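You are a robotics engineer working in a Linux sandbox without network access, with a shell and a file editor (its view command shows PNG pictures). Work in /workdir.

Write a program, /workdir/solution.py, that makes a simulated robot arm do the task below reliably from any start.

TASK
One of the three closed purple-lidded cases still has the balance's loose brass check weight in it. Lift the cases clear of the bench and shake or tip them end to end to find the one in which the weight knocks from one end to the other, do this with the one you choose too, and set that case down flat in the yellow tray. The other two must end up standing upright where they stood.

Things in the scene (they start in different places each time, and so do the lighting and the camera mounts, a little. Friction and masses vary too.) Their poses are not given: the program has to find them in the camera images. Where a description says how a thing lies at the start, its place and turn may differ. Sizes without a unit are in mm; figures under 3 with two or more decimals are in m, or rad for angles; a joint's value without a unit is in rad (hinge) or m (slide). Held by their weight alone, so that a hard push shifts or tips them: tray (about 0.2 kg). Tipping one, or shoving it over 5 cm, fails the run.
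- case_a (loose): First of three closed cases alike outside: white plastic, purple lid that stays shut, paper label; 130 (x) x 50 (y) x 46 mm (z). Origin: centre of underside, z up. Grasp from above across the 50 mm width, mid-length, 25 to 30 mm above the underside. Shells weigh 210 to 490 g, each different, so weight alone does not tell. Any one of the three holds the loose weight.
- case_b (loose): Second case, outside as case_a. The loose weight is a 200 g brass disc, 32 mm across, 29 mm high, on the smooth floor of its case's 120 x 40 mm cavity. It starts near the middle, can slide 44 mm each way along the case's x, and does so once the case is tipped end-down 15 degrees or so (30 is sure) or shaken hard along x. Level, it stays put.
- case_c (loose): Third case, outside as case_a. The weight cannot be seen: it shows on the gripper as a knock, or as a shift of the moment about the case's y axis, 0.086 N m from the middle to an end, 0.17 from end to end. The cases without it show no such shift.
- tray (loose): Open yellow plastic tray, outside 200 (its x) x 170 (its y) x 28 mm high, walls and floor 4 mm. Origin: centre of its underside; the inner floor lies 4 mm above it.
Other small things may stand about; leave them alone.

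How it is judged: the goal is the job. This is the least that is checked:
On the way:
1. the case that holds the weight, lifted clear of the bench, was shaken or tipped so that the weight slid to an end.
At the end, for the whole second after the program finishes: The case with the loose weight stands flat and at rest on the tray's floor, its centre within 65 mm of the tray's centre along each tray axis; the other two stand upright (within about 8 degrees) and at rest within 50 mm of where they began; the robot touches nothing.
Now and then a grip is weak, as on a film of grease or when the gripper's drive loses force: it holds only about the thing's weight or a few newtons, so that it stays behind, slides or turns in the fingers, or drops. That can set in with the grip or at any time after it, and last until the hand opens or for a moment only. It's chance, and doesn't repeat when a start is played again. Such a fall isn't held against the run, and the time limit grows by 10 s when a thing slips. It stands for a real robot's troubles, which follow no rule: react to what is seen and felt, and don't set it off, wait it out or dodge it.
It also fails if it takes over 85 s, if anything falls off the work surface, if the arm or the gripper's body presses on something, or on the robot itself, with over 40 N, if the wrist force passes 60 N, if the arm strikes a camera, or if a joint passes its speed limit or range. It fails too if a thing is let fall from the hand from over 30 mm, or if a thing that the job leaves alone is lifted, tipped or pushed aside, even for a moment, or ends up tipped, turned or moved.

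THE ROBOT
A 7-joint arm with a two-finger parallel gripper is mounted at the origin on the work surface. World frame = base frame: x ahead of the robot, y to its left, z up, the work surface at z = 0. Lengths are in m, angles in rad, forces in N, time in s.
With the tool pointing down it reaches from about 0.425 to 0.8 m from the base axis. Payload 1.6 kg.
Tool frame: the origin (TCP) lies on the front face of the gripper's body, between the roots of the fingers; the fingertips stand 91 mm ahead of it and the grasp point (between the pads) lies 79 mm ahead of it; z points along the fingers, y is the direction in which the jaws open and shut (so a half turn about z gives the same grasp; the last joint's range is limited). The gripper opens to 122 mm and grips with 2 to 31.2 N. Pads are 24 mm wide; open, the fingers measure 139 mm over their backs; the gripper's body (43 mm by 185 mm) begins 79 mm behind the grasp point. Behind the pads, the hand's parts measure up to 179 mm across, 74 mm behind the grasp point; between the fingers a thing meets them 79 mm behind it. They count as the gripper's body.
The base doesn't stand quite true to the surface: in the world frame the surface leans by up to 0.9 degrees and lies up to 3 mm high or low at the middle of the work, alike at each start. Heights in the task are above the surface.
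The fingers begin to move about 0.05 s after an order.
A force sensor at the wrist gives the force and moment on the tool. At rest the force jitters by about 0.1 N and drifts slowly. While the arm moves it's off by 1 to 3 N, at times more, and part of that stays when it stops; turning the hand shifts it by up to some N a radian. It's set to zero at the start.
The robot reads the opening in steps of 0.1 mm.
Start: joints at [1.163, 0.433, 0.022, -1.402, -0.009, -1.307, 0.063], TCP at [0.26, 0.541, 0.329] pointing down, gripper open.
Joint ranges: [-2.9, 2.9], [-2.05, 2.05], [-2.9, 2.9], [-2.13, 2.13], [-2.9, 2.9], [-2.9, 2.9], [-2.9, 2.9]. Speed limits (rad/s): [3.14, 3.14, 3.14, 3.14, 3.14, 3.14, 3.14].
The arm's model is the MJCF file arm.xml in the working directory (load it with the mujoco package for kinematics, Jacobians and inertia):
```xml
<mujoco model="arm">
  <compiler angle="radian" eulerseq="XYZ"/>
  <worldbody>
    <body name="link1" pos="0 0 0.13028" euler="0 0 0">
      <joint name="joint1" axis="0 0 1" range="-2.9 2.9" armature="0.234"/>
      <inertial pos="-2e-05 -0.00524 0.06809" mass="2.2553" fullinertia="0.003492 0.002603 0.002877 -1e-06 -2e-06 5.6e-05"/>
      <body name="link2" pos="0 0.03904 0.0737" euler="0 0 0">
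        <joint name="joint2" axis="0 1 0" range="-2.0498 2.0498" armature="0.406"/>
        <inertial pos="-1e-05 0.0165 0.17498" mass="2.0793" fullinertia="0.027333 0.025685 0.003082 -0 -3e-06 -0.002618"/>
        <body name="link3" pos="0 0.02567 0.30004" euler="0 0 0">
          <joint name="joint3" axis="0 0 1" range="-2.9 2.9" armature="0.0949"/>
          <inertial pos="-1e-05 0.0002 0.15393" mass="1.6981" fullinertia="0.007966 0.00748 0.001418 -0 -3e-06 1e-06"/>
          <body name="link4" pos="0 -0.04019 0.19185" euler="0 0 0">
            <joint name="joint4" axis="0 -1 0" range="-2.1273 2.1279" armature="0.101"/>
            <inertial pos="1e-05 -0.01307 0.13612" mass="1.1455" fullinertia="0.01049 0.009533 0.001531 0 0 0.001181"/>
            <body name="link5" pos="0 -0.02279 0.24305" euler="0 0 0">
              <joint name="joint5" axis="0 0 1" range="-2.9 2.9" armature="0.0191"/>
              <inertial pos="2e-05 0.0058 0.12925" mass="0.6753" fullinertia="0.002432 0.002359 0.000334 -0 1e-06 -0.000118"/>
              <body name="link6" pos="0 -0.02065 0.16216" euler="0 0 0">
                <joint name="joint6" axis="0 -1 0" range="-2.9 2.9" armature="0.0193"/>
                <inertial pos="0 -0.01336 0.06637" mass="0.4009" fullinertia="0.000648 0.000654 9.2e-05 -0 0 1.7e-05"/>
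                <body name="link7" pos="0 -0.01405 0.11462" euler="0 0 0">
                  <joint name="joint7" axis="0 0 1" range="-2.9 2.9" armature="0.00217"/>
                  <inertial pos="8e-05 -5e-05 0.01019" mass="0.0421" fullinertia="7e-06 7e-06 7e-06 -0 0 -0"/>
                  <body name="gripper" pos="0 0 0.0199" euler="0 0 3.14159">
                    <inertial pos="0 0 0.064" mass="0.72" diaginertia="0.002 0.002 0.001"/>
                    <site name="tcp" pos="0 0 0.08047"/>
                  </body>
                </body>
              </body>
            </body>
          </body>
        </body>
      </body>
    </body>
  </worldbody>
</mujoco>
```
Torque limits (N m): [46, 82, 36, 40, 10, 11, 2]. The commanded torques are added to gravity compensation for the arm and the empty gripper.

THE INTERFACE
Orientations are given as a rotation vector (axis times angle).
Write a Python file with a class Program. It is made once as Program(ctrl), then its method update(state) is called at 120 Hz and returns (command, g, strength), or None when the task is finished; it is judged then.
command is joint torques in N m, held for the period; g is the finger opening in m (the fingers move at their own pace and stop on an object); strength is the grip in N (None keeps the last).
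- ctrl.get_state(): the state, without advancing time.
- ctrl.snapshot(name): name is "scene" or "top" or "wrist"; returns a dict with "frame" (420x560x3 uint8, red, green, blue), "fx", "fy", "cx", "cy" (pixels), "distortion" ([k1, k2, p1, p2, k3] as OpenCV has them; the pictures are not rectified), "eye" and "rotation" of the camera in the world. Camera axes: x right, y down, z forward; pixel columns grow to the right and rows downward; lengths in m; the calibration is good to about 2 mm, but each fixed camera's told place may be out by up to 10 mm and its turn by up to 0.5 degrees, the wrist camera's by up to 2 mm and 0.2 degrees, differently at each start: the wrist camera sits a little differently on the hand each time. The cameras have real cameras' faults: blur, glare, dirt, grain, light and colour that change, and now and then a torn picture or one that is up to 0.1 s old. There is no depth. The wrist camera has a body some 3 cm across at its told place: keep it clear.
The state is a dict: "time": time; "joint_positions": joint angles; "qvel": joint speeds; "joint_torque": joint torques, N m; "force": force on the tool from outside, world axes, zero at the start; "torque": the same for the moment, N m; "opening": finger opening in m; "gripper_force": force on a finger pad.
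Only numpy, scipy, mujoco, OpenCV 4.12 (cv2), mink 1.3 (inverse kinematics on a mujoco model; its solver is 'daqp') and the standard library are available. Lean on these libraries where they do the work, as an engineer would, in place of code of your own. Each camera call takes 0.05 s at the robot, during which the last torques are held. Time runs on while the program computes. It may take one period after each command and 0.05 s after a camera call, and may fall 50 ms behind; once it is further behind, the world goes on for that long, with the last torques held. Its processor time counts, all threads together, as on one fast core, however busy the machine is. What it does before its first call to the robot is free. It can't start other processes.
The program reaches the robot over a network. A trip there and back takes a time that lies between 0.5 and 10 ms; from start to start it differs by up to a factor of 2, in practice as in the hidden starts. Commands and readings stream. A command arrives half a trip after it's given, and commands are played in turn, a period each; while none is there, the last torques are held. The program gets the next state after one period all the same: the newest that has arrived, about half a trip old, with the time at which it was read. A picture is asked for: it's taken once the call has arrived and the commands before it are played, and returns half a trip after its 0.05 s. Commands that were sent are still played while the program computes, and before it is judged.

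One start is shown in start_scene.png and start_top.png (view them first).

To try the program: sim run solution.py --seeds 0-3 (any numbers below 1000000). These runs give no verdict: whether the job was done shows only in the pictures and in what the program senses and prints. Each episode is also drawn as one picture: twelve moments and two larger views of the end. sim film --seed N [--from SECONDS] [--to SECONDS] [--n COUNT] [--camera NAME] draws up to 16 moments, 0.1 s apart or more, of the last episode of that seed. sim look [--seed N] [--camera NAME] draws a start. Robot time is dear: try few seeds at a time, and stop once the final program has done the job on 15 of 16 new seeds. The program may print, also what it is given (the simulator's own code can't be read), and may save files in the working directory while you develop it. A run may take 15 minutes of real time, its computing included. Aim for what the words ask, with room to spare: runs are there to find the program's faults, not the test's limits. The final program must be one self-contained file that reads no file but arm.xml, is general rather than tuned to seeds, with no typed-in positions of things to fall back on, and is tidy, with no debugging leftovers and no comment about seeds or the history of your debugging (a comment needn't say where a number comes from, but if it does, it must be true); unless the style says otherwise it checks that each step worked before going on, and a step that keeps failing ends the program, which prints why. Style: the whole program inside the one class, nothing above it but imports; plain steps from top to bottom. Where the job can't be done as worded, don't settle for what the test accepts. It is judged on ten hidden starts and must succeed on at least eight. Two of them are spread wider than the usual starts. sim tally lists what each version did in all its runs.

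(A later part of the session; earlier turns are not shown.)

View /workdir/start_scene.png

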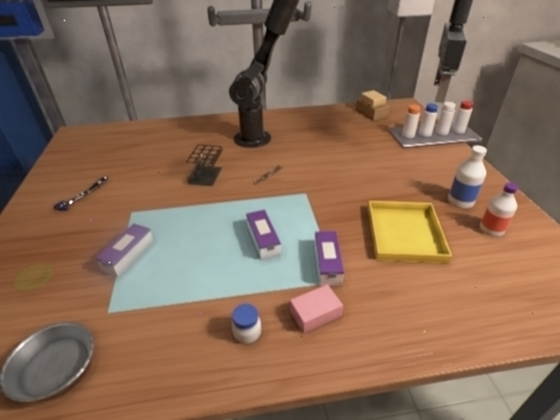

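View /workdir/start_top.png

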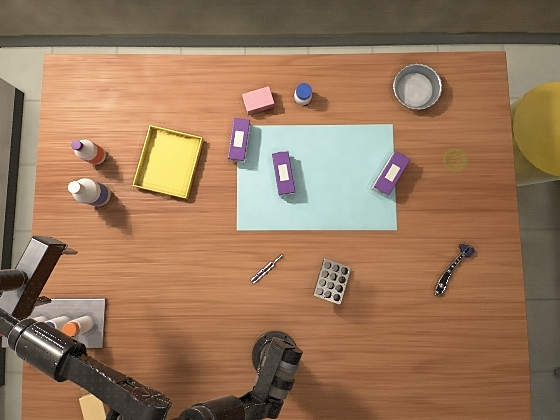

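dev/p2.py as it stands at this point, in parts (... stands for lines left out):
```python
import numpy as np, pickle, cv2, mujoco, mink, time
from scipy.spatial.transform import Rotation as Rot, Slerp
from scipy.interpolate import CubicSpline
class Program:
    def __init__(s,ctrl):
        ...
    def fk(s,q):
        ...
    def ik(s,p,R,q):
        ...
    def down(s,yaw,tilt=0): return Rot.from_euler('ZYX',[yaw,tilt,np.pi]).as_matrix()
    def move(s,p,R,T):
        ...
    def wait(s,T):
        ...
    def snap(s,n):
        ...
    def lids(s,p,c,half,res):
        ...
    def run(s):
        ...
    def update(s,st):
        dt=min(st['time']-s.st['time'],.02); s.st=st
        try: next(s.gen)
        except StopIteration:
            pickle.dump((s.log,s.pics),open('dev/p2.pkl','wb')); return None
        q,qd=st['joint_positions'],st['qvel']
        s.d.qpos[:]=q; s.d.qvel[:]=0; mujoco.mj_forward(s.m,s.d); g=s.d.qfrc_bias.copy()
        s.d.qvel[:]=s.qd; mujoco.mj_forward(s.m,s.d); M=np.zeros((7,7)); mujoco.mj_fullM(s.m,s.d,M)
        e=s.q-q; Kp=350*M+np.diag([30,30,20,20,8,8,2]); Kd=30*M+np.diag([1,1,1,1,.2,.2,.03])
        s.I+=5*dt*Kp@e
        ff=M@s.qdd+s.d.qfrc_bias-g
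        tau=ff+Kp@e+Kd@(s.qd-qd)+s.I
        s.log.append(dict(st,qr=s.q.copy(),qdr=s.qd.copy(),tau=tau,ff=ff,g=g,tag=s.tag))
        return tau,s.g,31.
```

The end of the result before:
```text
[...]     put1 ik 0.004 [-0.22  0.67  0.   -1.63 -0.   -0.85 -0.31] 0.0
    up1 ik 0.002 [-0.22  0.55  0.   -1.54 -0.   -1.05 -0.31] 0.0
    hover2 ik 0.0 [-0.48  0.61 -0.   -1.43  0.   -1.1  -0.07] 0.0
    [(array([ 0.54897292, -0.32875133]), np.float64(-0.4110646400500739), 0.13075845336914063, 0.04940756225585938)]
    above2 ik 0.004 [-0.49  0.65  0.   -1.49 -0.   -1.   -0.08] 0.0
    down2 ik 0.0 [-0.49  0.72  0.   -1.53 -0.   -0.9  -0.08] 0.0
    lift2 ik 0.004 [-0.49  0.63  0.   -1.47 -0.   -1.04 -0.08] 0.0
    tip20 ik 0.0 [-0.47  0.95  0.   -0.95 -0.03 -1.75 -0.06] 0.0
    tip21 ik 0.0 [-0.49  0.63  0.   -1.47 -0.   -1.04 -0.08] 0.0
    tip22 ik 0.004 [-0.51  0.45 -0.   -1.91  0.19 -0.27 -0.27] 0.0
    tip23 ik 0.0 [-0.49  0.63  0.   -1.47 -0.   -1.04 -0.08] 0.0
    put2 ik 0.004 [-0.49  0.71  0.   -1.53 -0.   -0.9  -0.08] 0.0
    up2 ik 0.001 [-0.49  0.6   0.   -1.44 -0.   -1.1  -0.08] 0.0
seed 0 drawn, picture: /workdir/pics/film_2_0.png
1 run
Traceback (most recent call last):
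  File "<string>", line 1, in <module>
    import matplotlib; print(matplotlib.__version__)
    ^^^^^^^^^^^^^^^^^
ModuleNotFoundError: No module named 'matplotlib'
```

```bash
cd /workdir; cat > dev/plot.py <<'E'
import numpy as np,cv2
def plot(t,rows,fn,W=1800,H=190,marks=()):
    out=[]
    cols=[(0,0,220),(0,150,0),(220,0,0),(0,150,200),(200,0,200),(150,150,0),(0,0,0)]
    X=lambda x:(60+(x-t[0])/(t[-1]-t[0])*(W-70))
    for name,y in rows:
        y=np.array(y).reshape(len(t),-1);im=np.full((H,W,3),255,'u1');lo,hi=y.min(),y.max()+1e-9
        Y=lambda v:H-8-(v-lo)/(hi-lo)*(H-16)
        for v in np.linspace(lo,hi,5):
            cv2.line(im,(60,int(Y(v))),(W,int(Y(v))),(225,)*3);cv2.putText(im,f'{v:.3g}',(0,int(Y(v))+4),0,.4,(0,0,0))
        for i,(x,l) in enumerate(marks):
            cv2.line(im,(int(X(x)),0),(int(X(x)),H),(200,)*3)
            if not out: cv2.putText(im,l,(int(X(x)),25+12*(i%3)),0,.35,(0,0,0))
        for k in range(y.shape[1]): cv2.polylines(im,[np.c_[X(t),Y(y[:,k])].astype('i4')],False,cols[k],1)
        cv2.putText(im,name,(70,12),0,.5,(0,0,0));out.append(im)
    cv2.imwrite(fn,np.vstack(out))
E
cat > dev/b.py <<'E'
import pickle,numpy as np,mujoco,cv2,sys
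sys.path.insert(0,'dev');from plot import plot
from scipy.spatial.transform import Rotation as R
np.set_printoptions(precision=4,suppress=True,linewidth=160)
log,pics=pickle.load(open('dev/p2.pkl','rb'))
m=mujoco.MjModel.from_xml_path('arm.xml');D=mujoco.MjData(m)
def fk(q):
    D.qpos[:]=q;mujoco.mj_kinematics(m,D);Rr=D.site_xmat[0].reshape(3,3).copy();return D.site_xpos[0]+.079*Rr[:,2],Rr
A=lambda k:np.array([l[k] for l in log]);t=A('time')
F=[fk(q) for q in A('joint_positions')];G=[fk(q) for q in A('qr')]
Rs=np.array([f[1] for f in F])
marks=[(t[i],log[i]['tag']) for i in range(1,len(t)) if log[i]['tag']!=log[i-1]['tag']]
plot(t,[('perr',[1e3*(a[0]-b[0]) for a,b in zip(F,G)]),('qerr',A('qr')-A('joint_positions')),('F',A('force')),('Ftool',np.einsum('nij,ni->nj',Rs,A('force'))),('Mtool',np.einsum('nij,ni->nj',Rs,A('torque'))),('open',A('opening')),('gf',A('gripper_force'))],'dev/pl.png',marks=marks)
plot(t,[(f'j{j+1}',np.c_[(A('tau')-A('ff'))[:,j],A('qdr')[:,j]*[3,3,3,3,.5,.5,.2][j]]) for j in range(7)],'dev/pl2.png',marks=marks)
for p in pics[1:]:
    a,Rr=fk(p['st']['joint_positions'])
    print(p['tag'],Rr.T@(p['eye']-a),R.from_matrix(Rr.T@R.from_rotvec(p['rotation']).as_matrix()).as_rotvec(),Rr.T@p['st']['force'],Rr.T@p['st']['torque'],p['st']['opening'])
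ims=[p['frame'][...,::-1] for p in pics[1:10]]
cv2.imwrite('dev/m.png',np.vstack([np.hstack(ims[i*3:i*3+3]) for i in range(3)]))
E
python dev/b.py
```

View /workdir/dev/pl.png

View /workdir/dev/pl2.png

View /workdir/dev/m.png

```text
hover0 [ 0.0775 -0.0129 -0.1399] [-0.2288 -0.2284  1.5586] [ 0.7292 -2.0006  1.1689] [ 0.0769 -0.0307  0.0124] 0.121945
hover0 [ 0.0775 -0.0129 -0.1399] [-0.2288 -0.2284  1.5586] [0.7164 0.5145 0.4889] [0.0058 0.0062 0.0063] 0.121945
above0 [ 0.0775 -0.0129 -0.1399] [-0.2288 -0.2284  1.5586] [0.9623 0.6781 0.4207] [-0.0621  0.0544  0.0127] 0.08004
down0 [ 0.0775 -0.0129 -0.1399] [-0.2288 -0.2284  1.5586] [ 0.3015 -0.7121 -0.0795] [ 0.0661 -0.0191  0.0008] 0.08004
close0 [ 0.0775 -0.0129 -0.1399] [-0.2288 -0.2284  1.5588] [1.9798 1.126  0.9588] [-0.0547  0.1889  0.0106] 0.04988
lift0 [ 0.0775 -0.0129 -0.1399] [-0.2288 -0.2284  1.5586] [1.0383 0.7376 4.2807] [-0.035   0.0385  0.0096] 0.04988
tip00 [ 0.0775 -0.0129 -0.1399] [-0.2288 -0.2284  1.5586] [ 0.9545 -1.7959  2.0721] [0.3892 0.524  0.0018] 0.04988
tip01 [ 0.0775 -0.0129 -0.1399] [-0.2288 -0.2284  1.5586] [1.1858 1.3767 4.3374] [-0.1293  0.0964  0.0168] 0.04988
tip02 [ 0.0775 -0.0129 -0.1399] [-0.2288 -0.2284  1.5586] [-0.977  -2.5936  4.2608] [ 0.4663 -0.6539 -0.0025] 0.04988
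tip03 [ 0.0775 -0.0129 -0.1399] [-0.2288 -0.2284  1.5586] [ 0.3149 -1.3935  3.3672] [ 0.2777 -0.1564 -0.0358] 0.04988
hover1 [ 0.0775 -0.0129 -0.1399] [-0.2288 -0.2284  1.5586] [ 2.0117 -1.2785  0.3348] [ 0.0671  0.1044 -0.0006] 0.121945
above1 [ 0.0774 -0.0125 -0.1399] [-0.2287 -0.2288  1.5594] [-0.1512  0.0112 -0.0262] [-0.0291  0.0193 -0.0011] 0.08004
down1 [ 0.0775 -0.0129 -0.1399] [-0.2288 -0.2284  1.5586] [0.5495 0.6612 0.191 ] [-0.0403  0.0367 -0.0015] 0.08004
close1 [ 0.0775 -0.0129 -0.1399] [-0.2288 -0.2284  1.5586] [-0.7825  2.0435 -0.5653] [-0.1388 -0.1027  0.0169] 0.04988
lift1 [ 0.0775 -0.0129 -0.1399] [-0.2288 -0.2284  1.5586] [0.3136 0.9623 6.4488] [-0.0371 -0.0192  0.0105] 0.04988
tip10 [ 0.0775 -0.0129 -0.1399] [-0.2288 -0.2284  1.5586] [3.2638 0.7708 6.6669] [0.019  0.7992 0.0212] 0.04988
tip11 [ 0.0775 -0.0129 -0.1399] [-0.2288 -0.2284  1.5586] [0.5467 0.2379 6.9089] [ 0.1102  0.0179 -0.0063] 0.04988
tip12 [ 0.0776 -0.0129 -0.1399] [-0.2288 -0.2284  1.5586] [-1.6755 -0.6513  6.1612] [ 0.1355 -0.7667  0.0453] 0.04988
tip13 [ 0.0779 -0.0136 -0.1398] [-0.2277 -0.2287  1.5576] [1.0303 1.6305 6.7295] [-0.1844  0.0241  0.0053] 0.04988
hover2 [ 0.0775 -0.0129 -0.1399] [-0.2288 -0.2284  1.5586] [1.9293 2.5528 1.522 ] [-0.2017  0.1281  0.0205] 0.121945
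above2 [ 0.0775 -0.0129 -0.1399] [-0.2288 -0.2284  1.5586] [1.6103 0.6711 0.1423] [-0.0056  0.0544  0.007 ] 0.08004
down2 [ 0.0775 -0.0129 -0.1399] [-0.2287 -0.2284  1.5586] [1.452  0.4325 0.1195] [-0.0107  0.0438  0.0111] 0.08004
close2 [ 0.0775 -0.0129 -0.1399] [-0.2288 -0.2284  1.5586] [ 1.0956  2.234  -0.5847] [-0.2167  0.0134  0.023 ] 0.04988
lift2 [ 0.0775 -0.0129 -0.1399] [-0.2288 -0.2284  1.5586] [0.8131 1.3136 4.7436] [-0.0498  0.0335  0.0058] 0.04988
tip20 [ 0.0775 -0.0129 -0.1399] [-0.2288 -0.2284  1.5586] [ 3.4891 -1.0272  3.5283] [0.2052 0.7233 0.005 ] 0.04988
tip21 [ 0.0775 -0.0138 -0.1398] [-0.2299 -0.2281  1.5561] [ 1.4272 -1.4239  6.3296] [0.1844 0.0482 0.0627] 0.04988
tip22 [ 0.0775 -0.0129 -0.1399] [-0.2288 -0.2284  1.5586] [-1.6066  1.7843  3.494 ] [-0.1588 -0.6181  0.0112] 0.04988
tip23 [ 0.0775 -0.0129 -0.1399] [-0.2288 -0.2284  1.5586] [0.9744 0.0206 5.5267] [-0.0671  0.0997  0.0074] 0.04988
```

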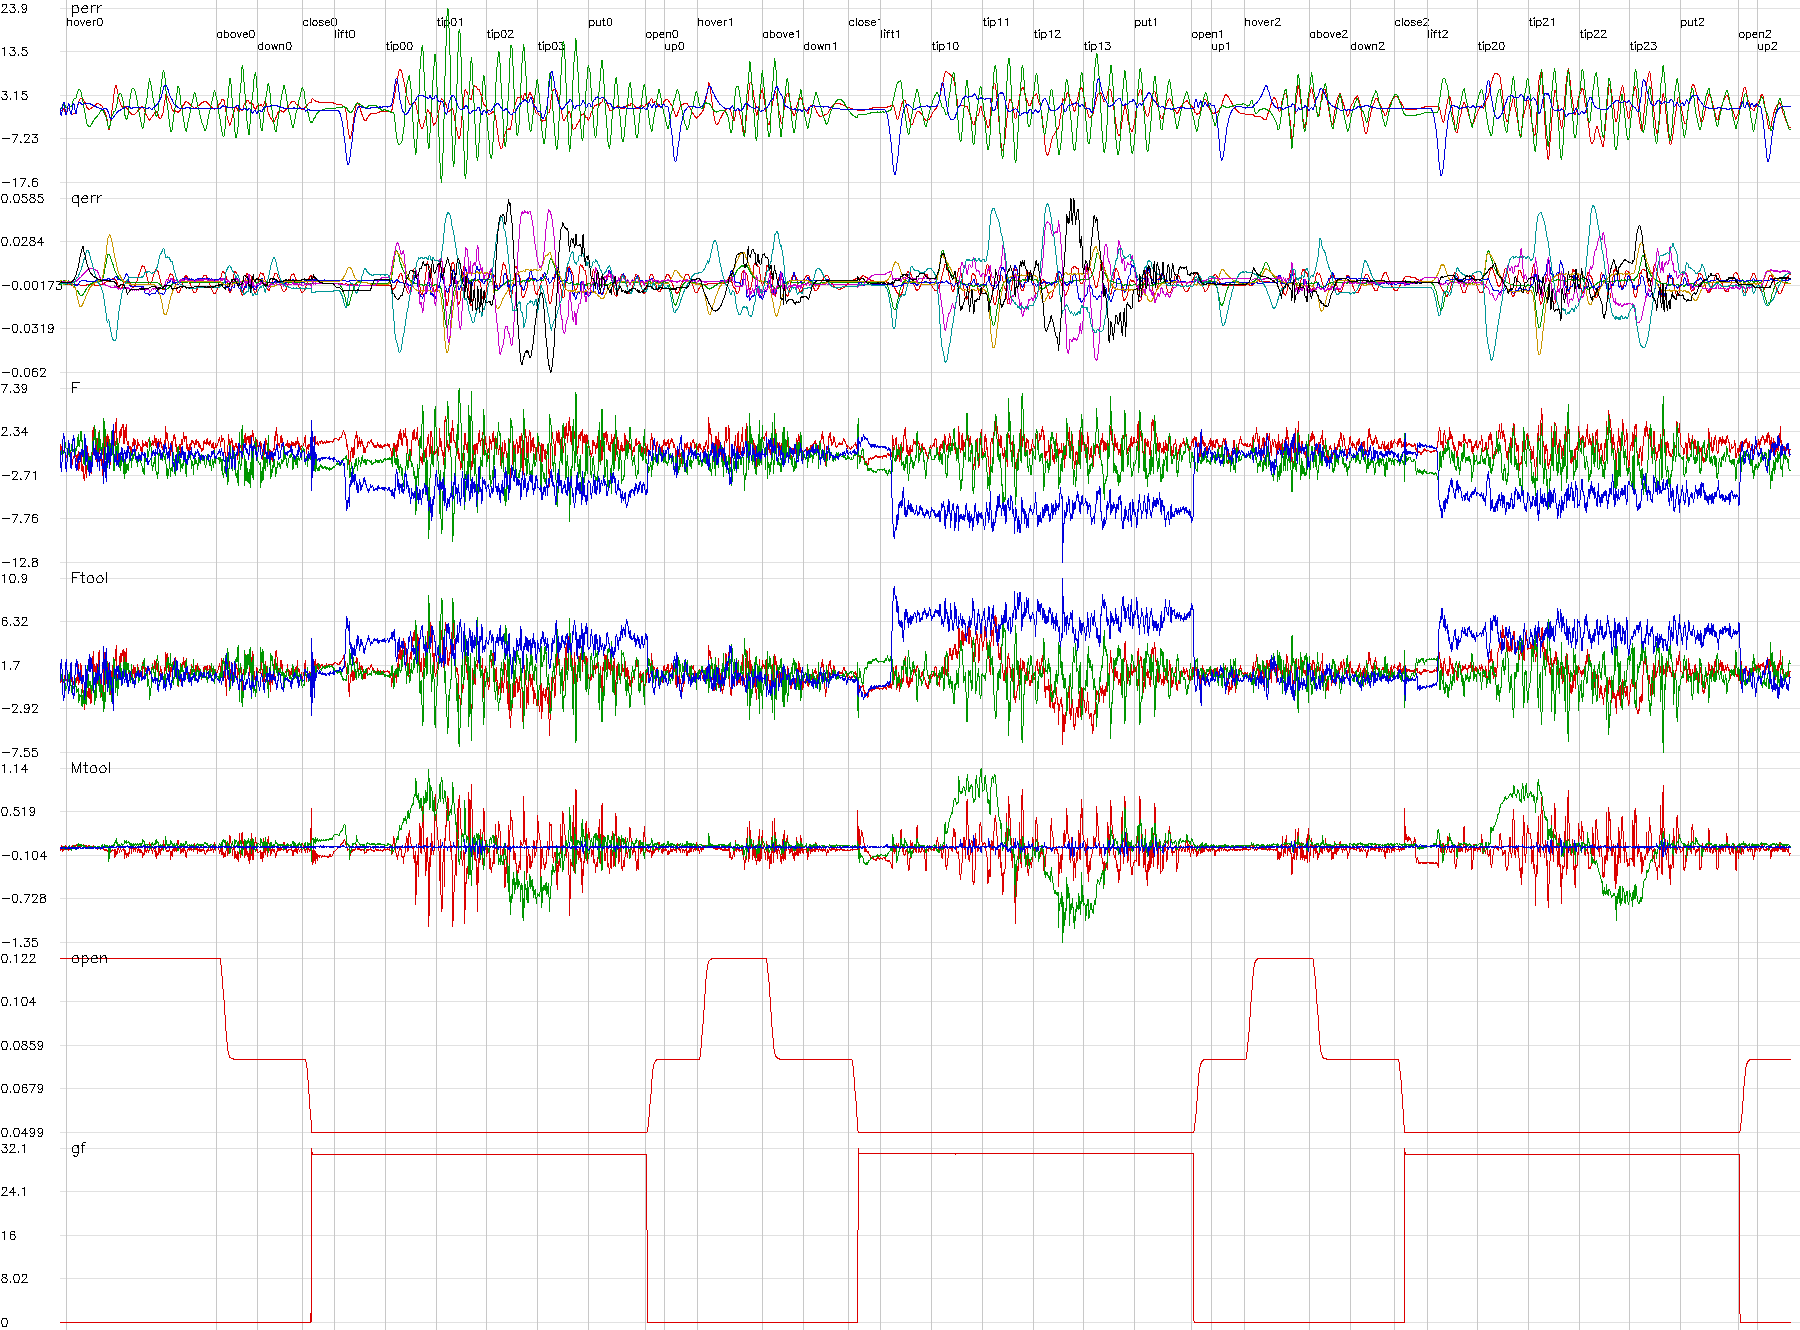

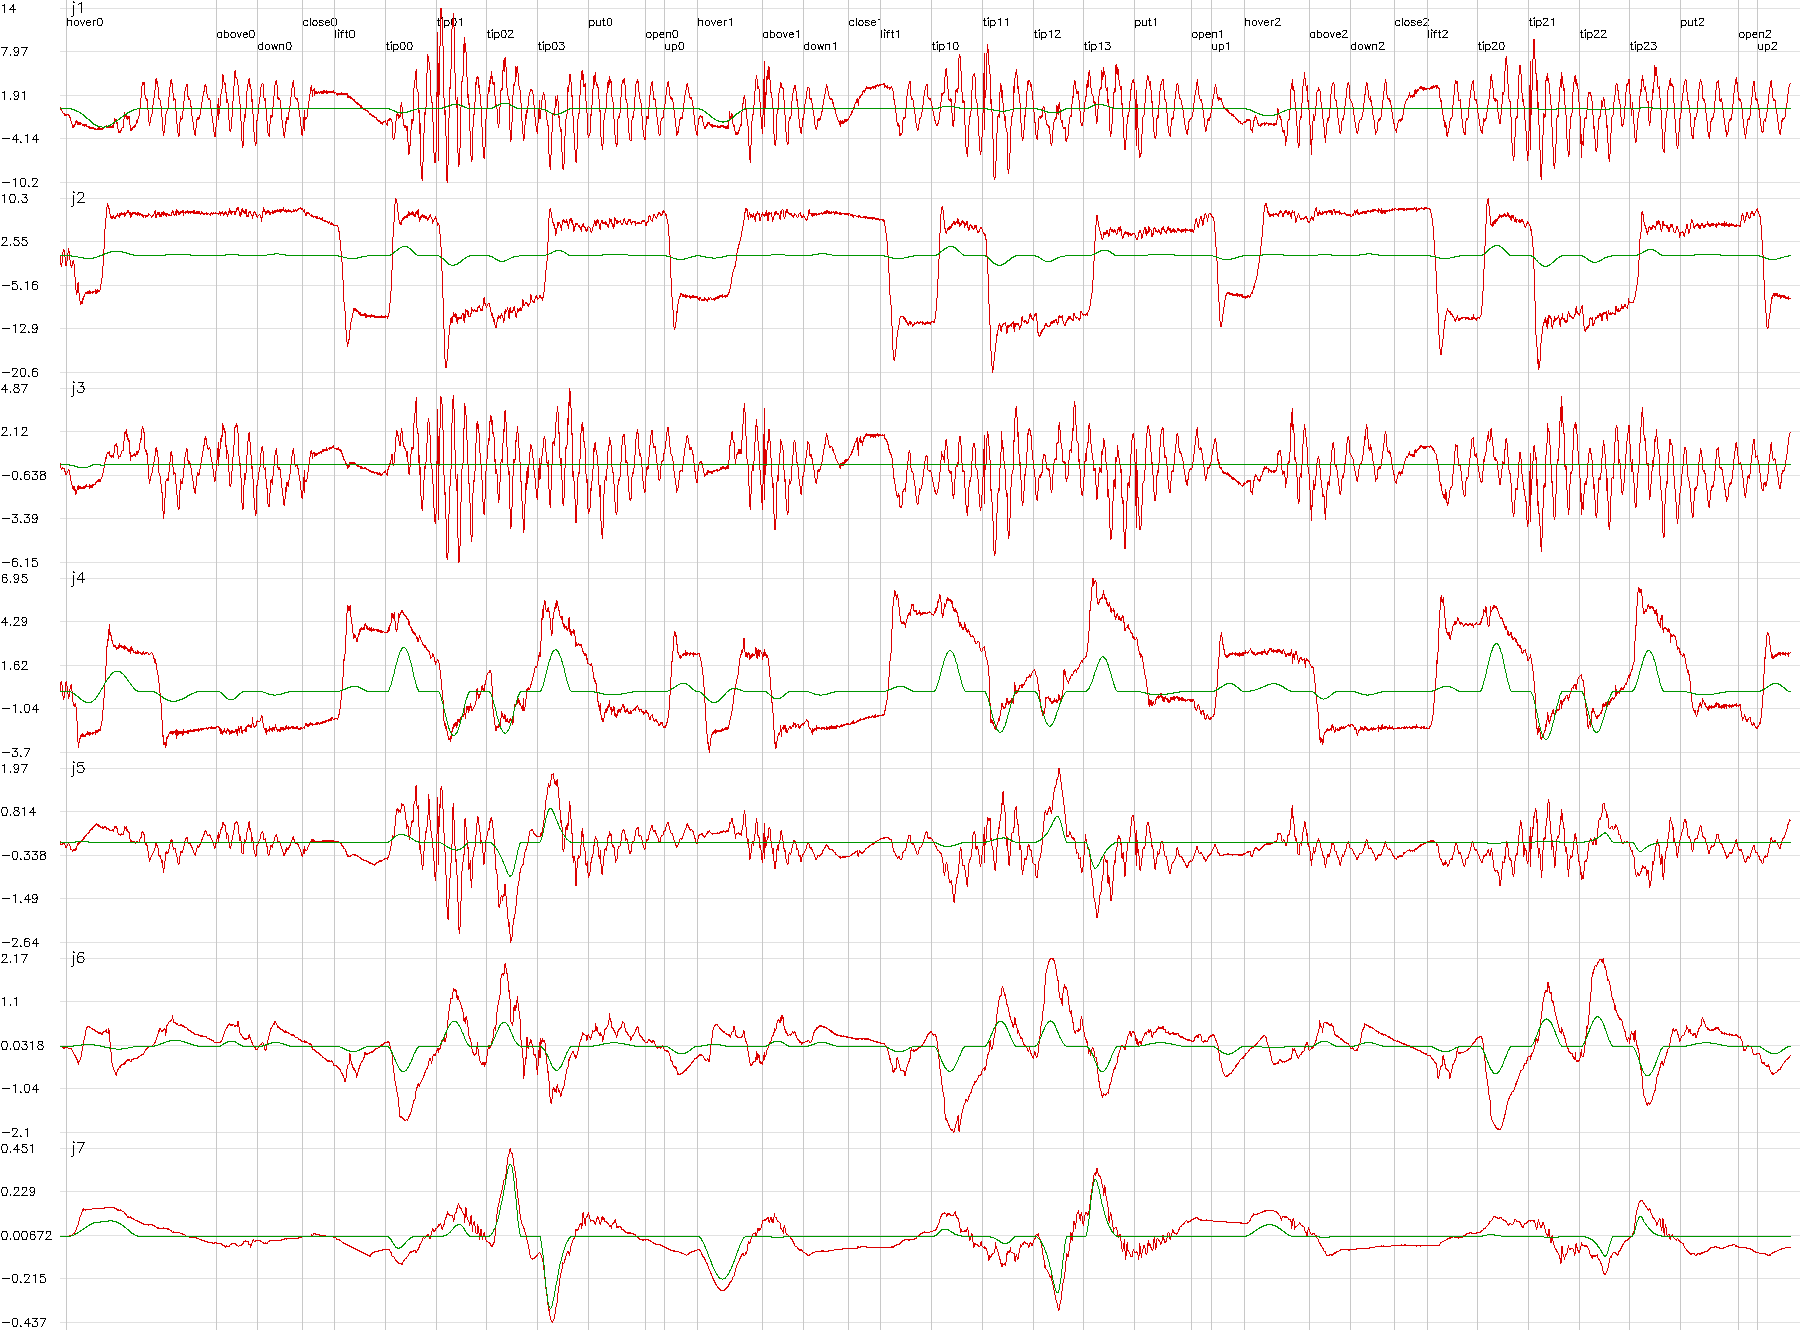

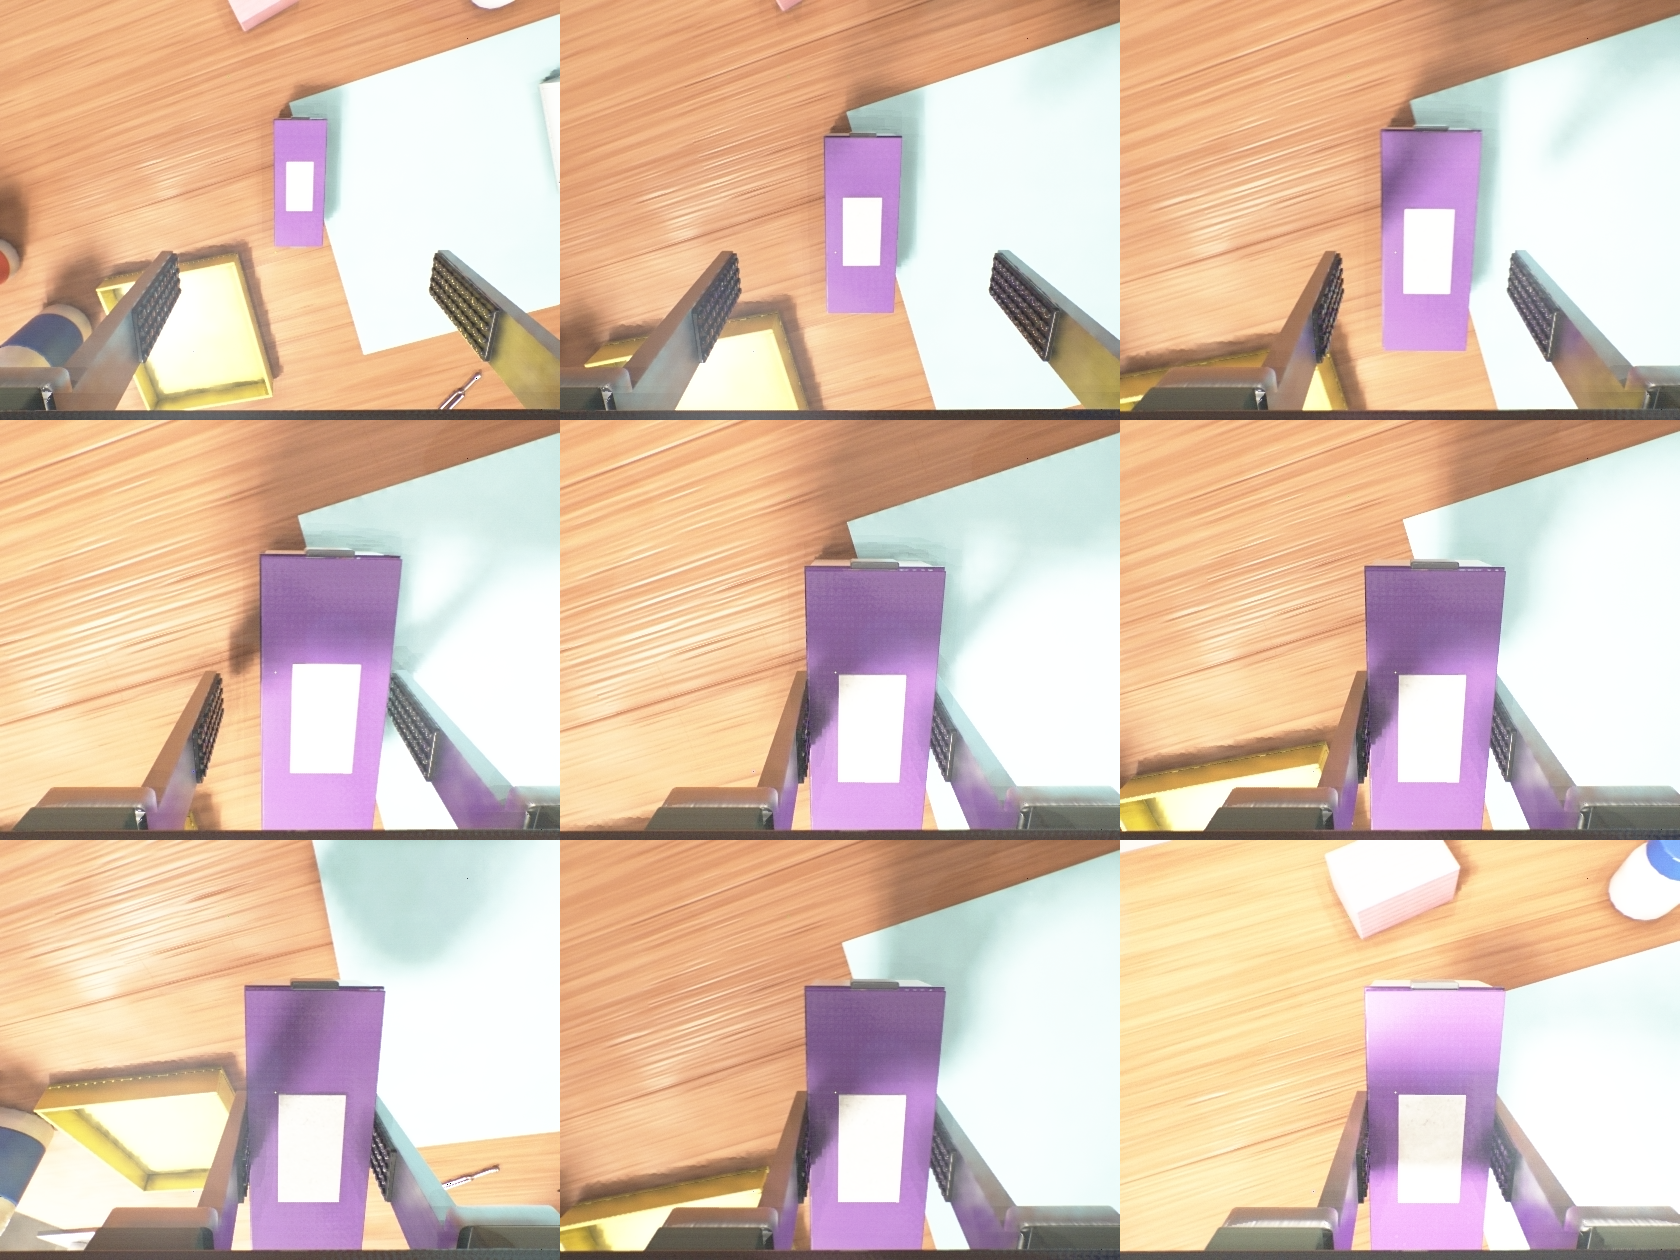

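```bash
cd /workdir; cat > dev/c.py <<'E'
import pickle,numpy as np,mujoco,cv2,sys
sys.path.insert(0,'dev');from plot import plot
np.set_printoptions(precision=3,suppress=True,linewidth=160)
log,pics=pickle.load(open('dev/p2.pkl','rb'))
A=lambda k:np.array([l[k] for l in log]);t=A('time')
print(np.unique(np.diff(t).round(4),return_counts=True))
q=A('joint_positions');v=A('qvel');dq=np.gradient(q,t,axis=0);tau=A('tau');jt=A('joint_torque')-A('g')
i=(t>11)&(t<13.6)
rows=[]
for j in (0,2,4):
    rows+=[(f'v{j+1} meas,diff,ref',np.c_[v[i,j],dq[i,j],A('qdr')[i,j]]),(f'tau{j+1} cmd,meas',np.c_[tau[i,j],jt[i,j]])]
rows+=[('tau2',np.c_[tau[i,1],jt[i,1]]),('F',A('force')[i])]
plot(t[i],rows,'dev/pl.png',H=170,marks=[(x,f'{x:.1f}') for x in np.arange(11,13.6,.1)])
for j in range(7):
    print(j,[round(float(np.std(v[6:,j]-dq[6-k:len(t)-k,j])),4) for k in range(6)],[round(float(np.std(jt[6:,j]-tau[6-k:len(t)-k,j])),3) for k in range(7)])
E
python dev/c.py
```

View /workdir/dev/pl.png

```text
(array([0.008, 0.008, 0.058, 0.058, 0.067, 0.067]), array([4136, 2075,   17,    4,    4,    4]))
0 [0.0661, 0.0673, 0.0688, 0.0709, 0.0732, 0.0757] [0.62, 0.418, 0.748, 1.011, 1.326, 1.617, 1.903]
1 [0.0108, 0.0116, 0.0156, 0.0209, 0.0266, 0.0325] [0.432, 0.364, 0.503, 0.685, 0.895, 1.11, 1.324]
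2 [0.0547, 0.0536, 0.0536, 0.0547, 0.0557, 0.0563] [0.317, 0.139, 0.352, 0.483, 0.657, 0.815, 0.969]
3 [0.0139, 0.0151, 0.0218, 0.0305, 0.0396, 0.0487] [0.325, 0.325, 0.351, 0.385, 0.425, 0.469, 0.516]
4 [0.0871, 0.0808, 0.0803, 0.0857, 0.0932, 0.1012] [0.247, 0.248, 0.264, 0.279, 0.299, 0.318, 0.338]
5 [0.0572, 0.0563, 0.0596, 0.0667, 0.076, 0.0863] [0.379, 0.376, 0.375, 0.374, 0.373, 0.373, 0.373]
6 [0.1192, 0.1166, 0.1174, 0.1212, 0.1262, 0.132] [0.07, 0.07, 0.071, 0.071, 0.071, 0.072, 0.072]
```

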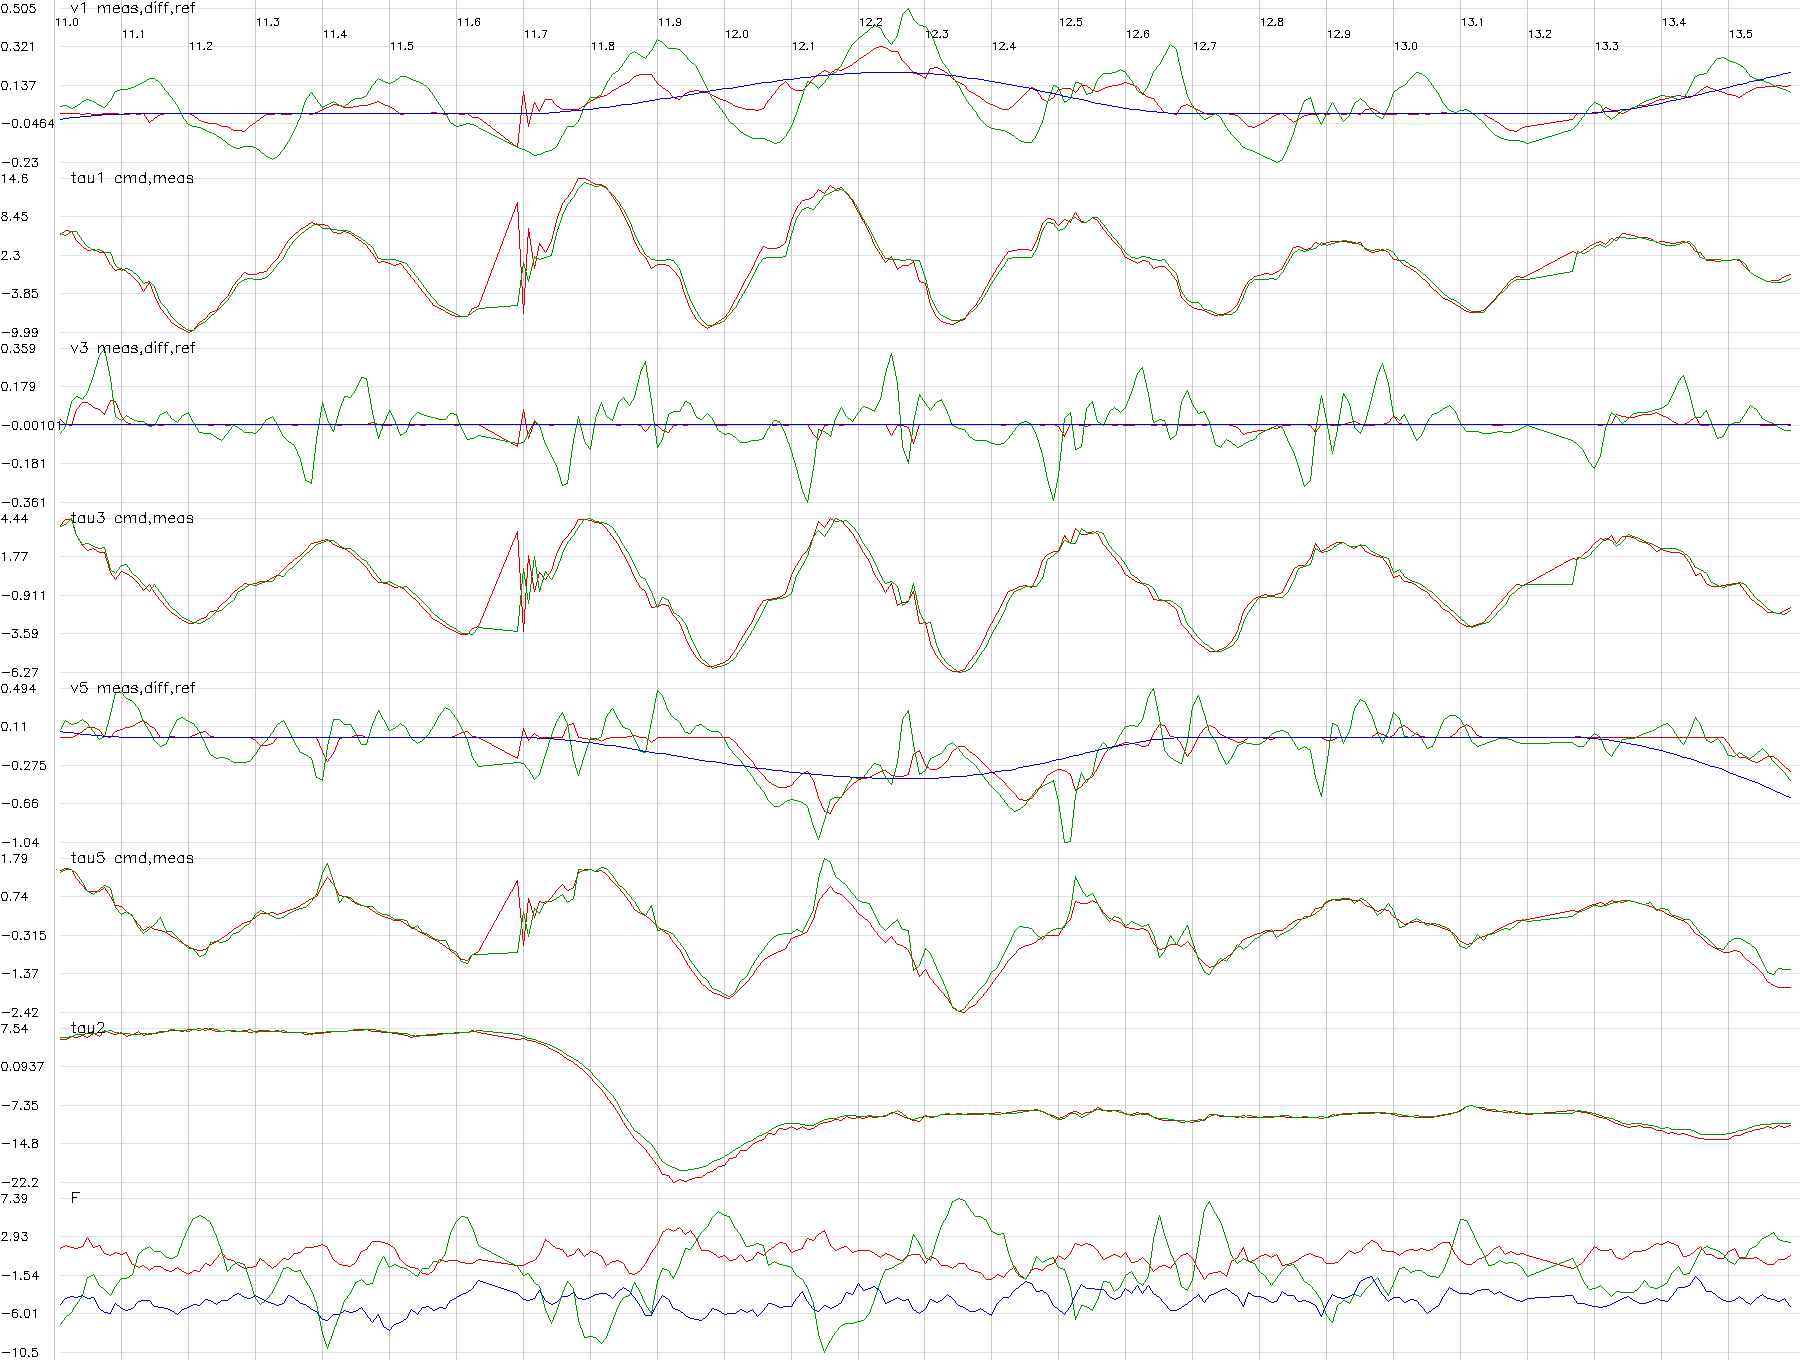

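```bash
cd /workdir; cat >> dev/c.py <<'E'
qm=np.vstack([np.zeros(7),np.cumsum((v[1:]+v[:-1])/2*np.diff(t)[:,None],0)])
d=q-q[0]-qm
plot(t,[(f'd{j+1}',d[:,j]) for j in range(7)],'dev/pl.png',marks=[(x,f'{x:.0f}') for x in np.arange(0,55,2)])
qdr=A('qdr');r=tau-A('ff');op=A('opening')
for j in range(7):
    k=(abs(v[:,j])>.03)&(op>.06)
    X=np.c_[np.sign(v[k,j]),v[k,j],np.ones(k.sum())]
    if k.sum()>5: print(j,k.sum(),np.linalg.lstsq(X,r[k,j],rcond=None)[0])
    k=(abs(v[:,j])>.03)
    X=np.c_[np.sign(v[k,j]),v[k,j],np.ones(k.sum()),np.sign(v[k,j])*abs(A('g')[k,j]),op[k]<.06]
    print('   ',np.linalg.lstsq(X,r[k,j],rcond=None)[0])
print(q[:20]-q[0])
E
python dev/c.py
```

View /workdir/dev/pl.png

```text
(array([0.008, 0.008, 0.058, 0.058, 0.067, 0.067]), array([4136, 2075,   17,    4,    4,    4]))
0 [0.0661, 0.0673, 0.0688, 0.0709, 0.0732, 0.0757] [0.62, 0.418, 0.748, 1.011, 1.326, 1.617, 1.903]
1 [0.0108, 0.0116, 0.0156, 0.0209, 0.0266, 0.0325] [0.432, 0.364, 0.503, 0.685, 0.895, 1.11, 1.324]
2 [0.0547, 0.0536, 0.0536, 0.0547, 0.0557, 0.0563] [0.317, 0.139, 0.352, 0.483, 0.657, 0.815, 0.969]
3 [0.0139, 0.0151, 0.0218, 0.0305, 0.0396, 0.0487] [0.325, 0.325, 0.351, 0.385, 0.425, 0.469, 0.516]
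4 [0.0871, 0.0808, 0.0803, 0.0857, 0.0932, 0.1012] [0.247, 0.248, 0.264, 0.279, 0.299, 0.318, 0.338]
5 [0.0572, 0.0563, 0.0596, 0.0667, 0.076, 0.0863] [0.379, 0.376, 0.375, 0.374, 0.373, 0.373, 0.373]
6 [0.1192, 0.1166, 0.1174, 0.1212, 0.1262, 0.132] [0.07, 0.07, 0.071, 0.071, 0.071, 0.072, 0.072]
0 777 [1.918 1.166 0.128]
    [ 2.179  1.174  0.305  0.    -0.186]
1 1180 [ 7.725 -0.64  -0.067]
    [ 0.072  0.818 -0.307  0.369 -2.966]
2 164 [  2.082 -11.771   0.088]
    [  3.156 -10.106   0.17   -1.083   0.12 ]
3 1136 [2.333 1.033 0.003]
    [ 3.17   1.112  0.019 -0.103  1.725]
4 96 [ 0.427 -1.281 -0.04 ]
    [ 0.21   1.067 -0.041 -0.032 -0.125]
5 1125 [ 0.294  0.942 -0.002]
    [ 0.267  1.044  0.001  0.095 -0.022]
6 618 [ 0.079  0.206 -0.001]
    [  0.074   0.213   0.001 116.597  -0.   ]
[[ 0.     0.     0.     0.     0.     0.     0.   ]
 [ 0.     0.001  0.    -0.001  0.     0.    -0.   ]
 [ 0.     0.001  0.    -0.001  0.     0.001 -0.   ]
 [ 0.     0.002  0.    -0.001  0.     0.001 -0.   ]
 [ 0.     0.002  0.    -0.001  0.     0.001 -0.   ]
 [ 0.     0.002  0.001 -0.001  0.001  0.001 -0.   ]
 [ 0.     0.002  0.001 -0.001  0.001  0.001  0.   ]
 [ 0.     0.001  0.    -0.001  0.001  0.001  0.   ]
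 [ 0.     0.001  0.    -0.001  0.     0.001  0.   ]
 [ 0.001  0.     0.    -0.    -0.     0.001 -0.   ]
 [ 0.001 -0.    -0.     0.    -0.     0.001 -0.   ]
 [ 0.001 -0.001 -0.     0.001 -0.001  0.001 -0.   ]
 [ 0.001 -0.001 -0.     0.001 -0.001  0.001 -0.   ]
 [ 0.001 -0.001 -0.     0.001 -0.001  0.001  0.   ]
 [ 0.001 -0.002 -0.     0.001 -0.     0.001  0.   ]
 [ 0.001 -0.001 -0.     0.001 -0.     0.001 -0.   ]
 [ 0.001 -0.001 -0.     0.001 -0.     0.001 -0.   ]
 [ 0.001 -0.001  0.     0.001 -0.     0.001 -0.   ]
 [ 0.001 -0.     0.     0.    -0.     0.001 -0.   ]
 [ 0.001  0.001  0.    -0.     0.     0.001 -0.   ]]
```

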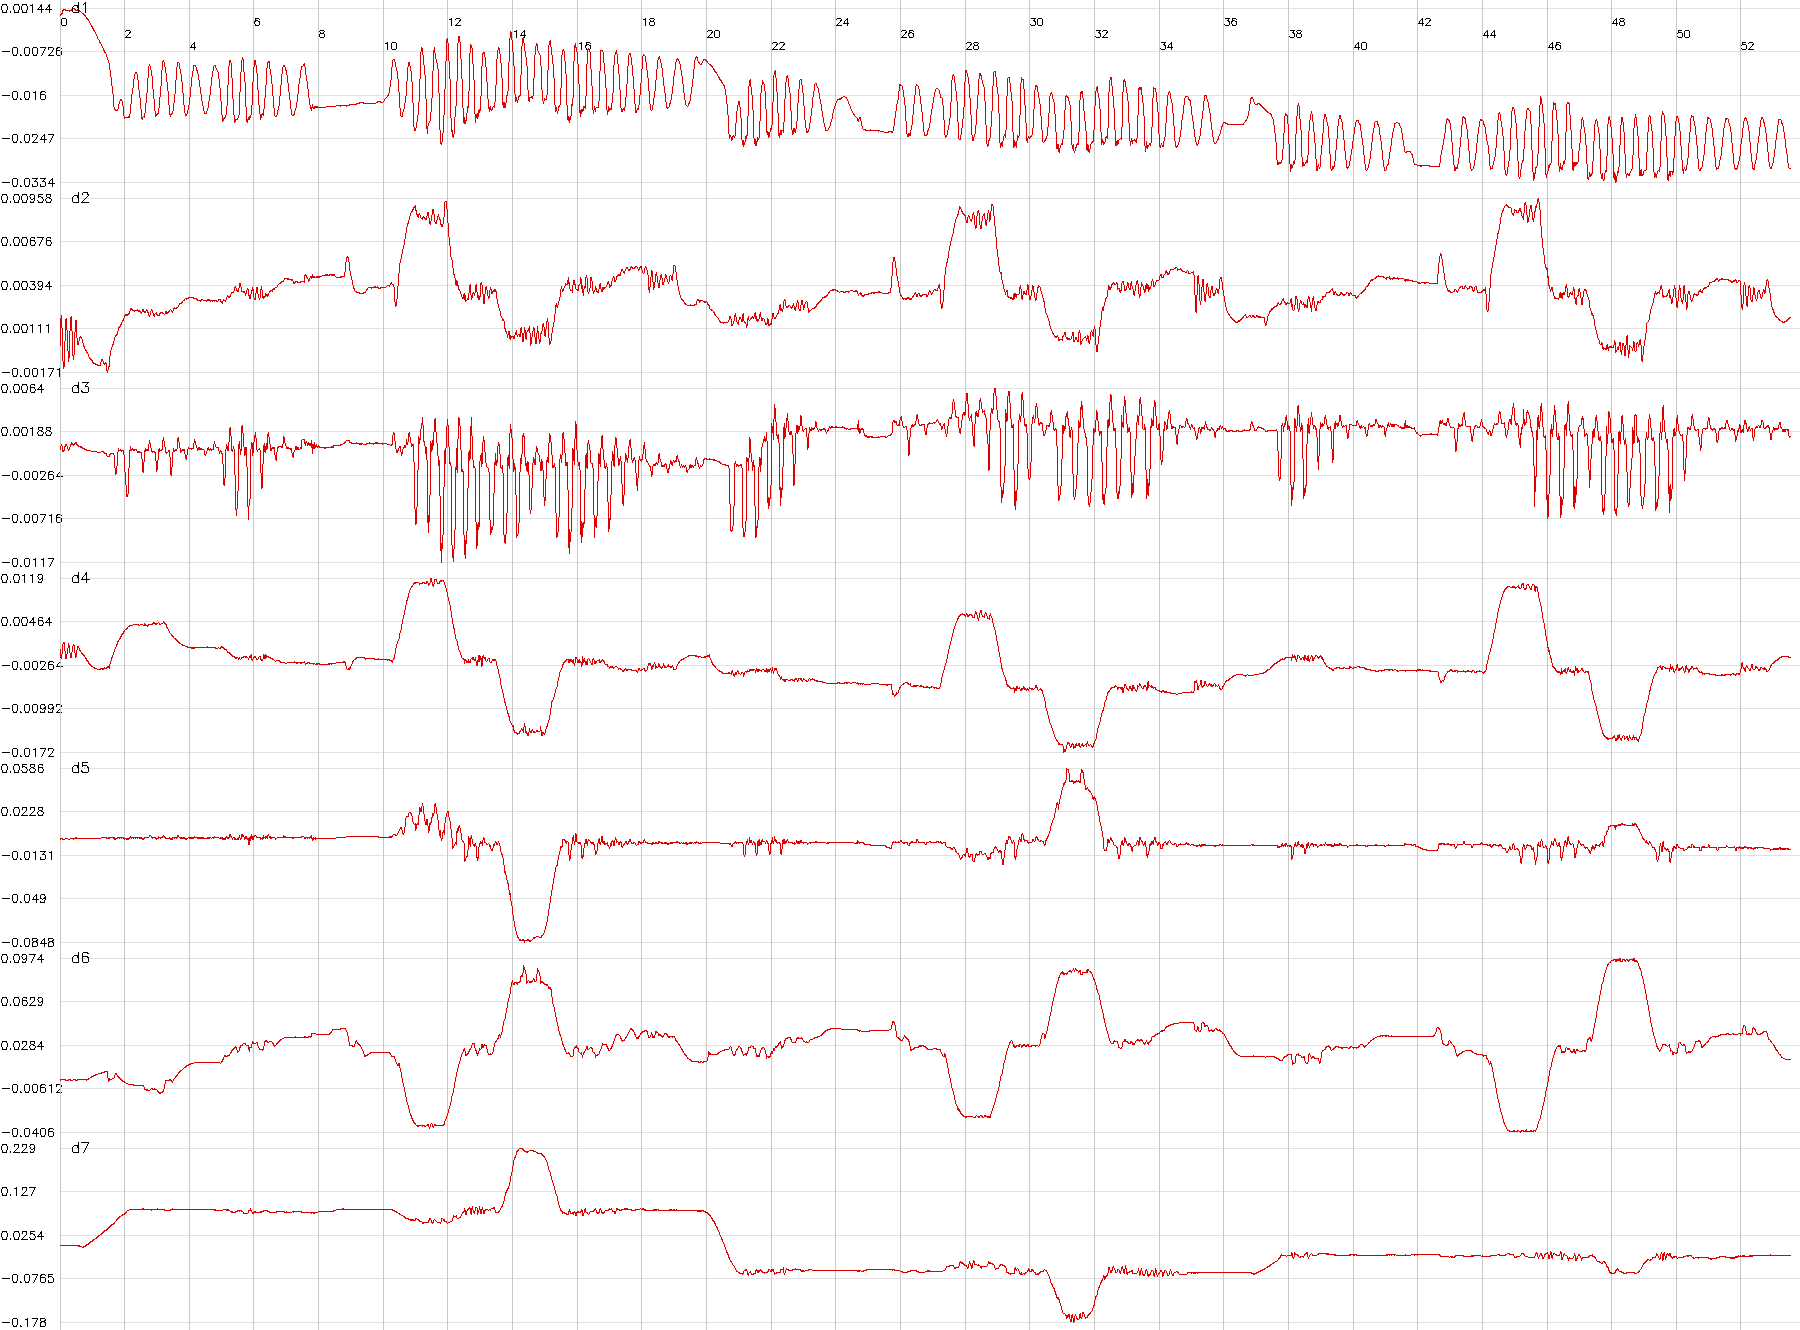

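```bash
cd /workdir; for g in egl osmesa; do MUJOCO_GL=$g python -c "
import mujoco
m=mujoco.MjModel.from_xml_path('arm.xml');r=mujoco.Renderer(m,100,100);print('ok')" 2>&1 | tail -1; done
cat > dev/d.py <<'E'
import pickle,numpy as np,cv2
from scipy.spatial.transform import Rotation as R
np.set_printoptions(precision=4,suppress=True,linewidth=160)
log,pics=pickle.load(open('dev/p2.pkl','rb'))
for p in pics[1:]:
    if p['tag'][:4] not in('hove','abov'):continue
    im=p['frame'].astype('f4');f=(np.minimum(im[...,0],im[...,2])-im[...,1])/(im.max(-1)+10)
    K=np.array([[p['fx'],0,p['cx']],[0,p['fy'],p['cy']],[0,0,1]])
    cs,h=cv2.findContours((cv2.resize(f,None,fx=4,fy=4)>.13).astype('u1'),cv2.RETR_LIST,1)
    cs=sorted([c for c in cs if abs(c.mean(0)[0,0]/4-300)<50],key=cv2.contourArea)[-2:]
    for c in cs:
        n=cv2.undistortPoints((c.astype('f4')-1.5)/4,K,p['distortion'])[:,0];r=np.c_[n,np.ones(len(n))]@R.from_rotvec(p['rotation']).as_matrix().T
        P=(p['eye']+r*((.046-p['eye'][2])/r[:,2:]))[:,:2]
        (x,y),_,a=cv2.minAreaRect((P*1e3).astype('f4'));a=np.radians(a);L=(P*1e3-[x,y])@np.array([[np.cos(a),-np.sin(a)],[np.sin(a),np.cos(a)]])
        w=np.ptp(L,axis=0);s=[2*np.median(abs(L[abs(L[:,1-k])<w[1-k]*.4,k])) for k in(0,1)]
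        print(p['tag'],round(p['eye'][2],3),round(x,1),round(y,1),np.round(s,1))
A=lambda k:np.array([l[k] for l in log]);t=A('time');tag=A('tag')
for i in range(3):
  for g in (f'lift{i}',f'tip{i}0',f'tip{i}1',f'tip{i}2',f'tip{i}3'):
    k=np.where(tag==g)[0][-48:];p=[p for p in pics if p['tag']==g][0];y=R.from_rotvec(p['rotation']).as_matrix()[:,0]
    print(g,A('force')[k].mean(0),(A('torque')[k]@y).mean().round(3))
E
python dev/d.py
```

```text
AttributeError: 'NoneType' object has no attribute 'eglQueryString'
AttributeError: 'NoneType' object has no attribute 'glGetError'
hover0 0.379 628.6 136.1 [27.7 51.6]
hover0 0.379 629.5 136.0 [ 49.7 130.3]
hover0 0.27 628.4 135.8 [27.3 51.3]
hover0 0.27 629.5 135.6 [ 49.7 130.5]
above0 0.219 628.4 135.7 [27.4 51.4]
above0 0.219 629.4 135.5 [ 49.4 130.5]
hover1 0.27 585.0 -166.5 [51.5 27.2]
hover1 0.27 586.0 -166.2 [130.8  49.1]
above1 0.22 585.0 -166.4 [51.6 27.2]
above1 0.22 585.8 -166.3 [130.9  49.3]
hover2 0.27 547.9 -328.5 [27.3 51.8]
hover2 0.27 549.0 -328.9 [ 49.4 130.4]
above2 0.22 547.7 -328.5 [27.5 52. ]
above2 0.22 548.7 -328.8 [ 49.6 131. ]
lift0 [ 0.687  -1.1149 -4.2719] 0.046
tip00 [ 0.3221 -1.3117 -5.2702] 0.699
tip01 [ 0.8947 -1.4254 -4.0821] 0.037
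tip02 [ 0.7557 -1.3669 -3.6716] -0.601
tip03 [ 1.2537 -1.268  -4.4112] 0.063
lift1 [ 0.2352 -0.7158 -7.0713] 0.006
tip10 [ 0.1391 -0.646  -7.5455] 0.864
tip11 [ 0.9181  0.079  -7.3962] -0.1
tip12 [ 0.3579 -0.3522 -6.1818] -0.831
tip13 [ 1.2436 -0.3494 -7.2923] 0.129
lift2 [ 0.8715 -1.239  -5.0047] 0.036
tip20 [ 0.2838 -1.4034 -5.318 ] 0.764
tip21 [ 0.5783 -0.3746 -5.0191] 0.024
tip22 [ 1.0651 -1.0439 -4.7494] -0.702
tip23 [ 1.0475 -0.7933 -5.3241] 0.055
```

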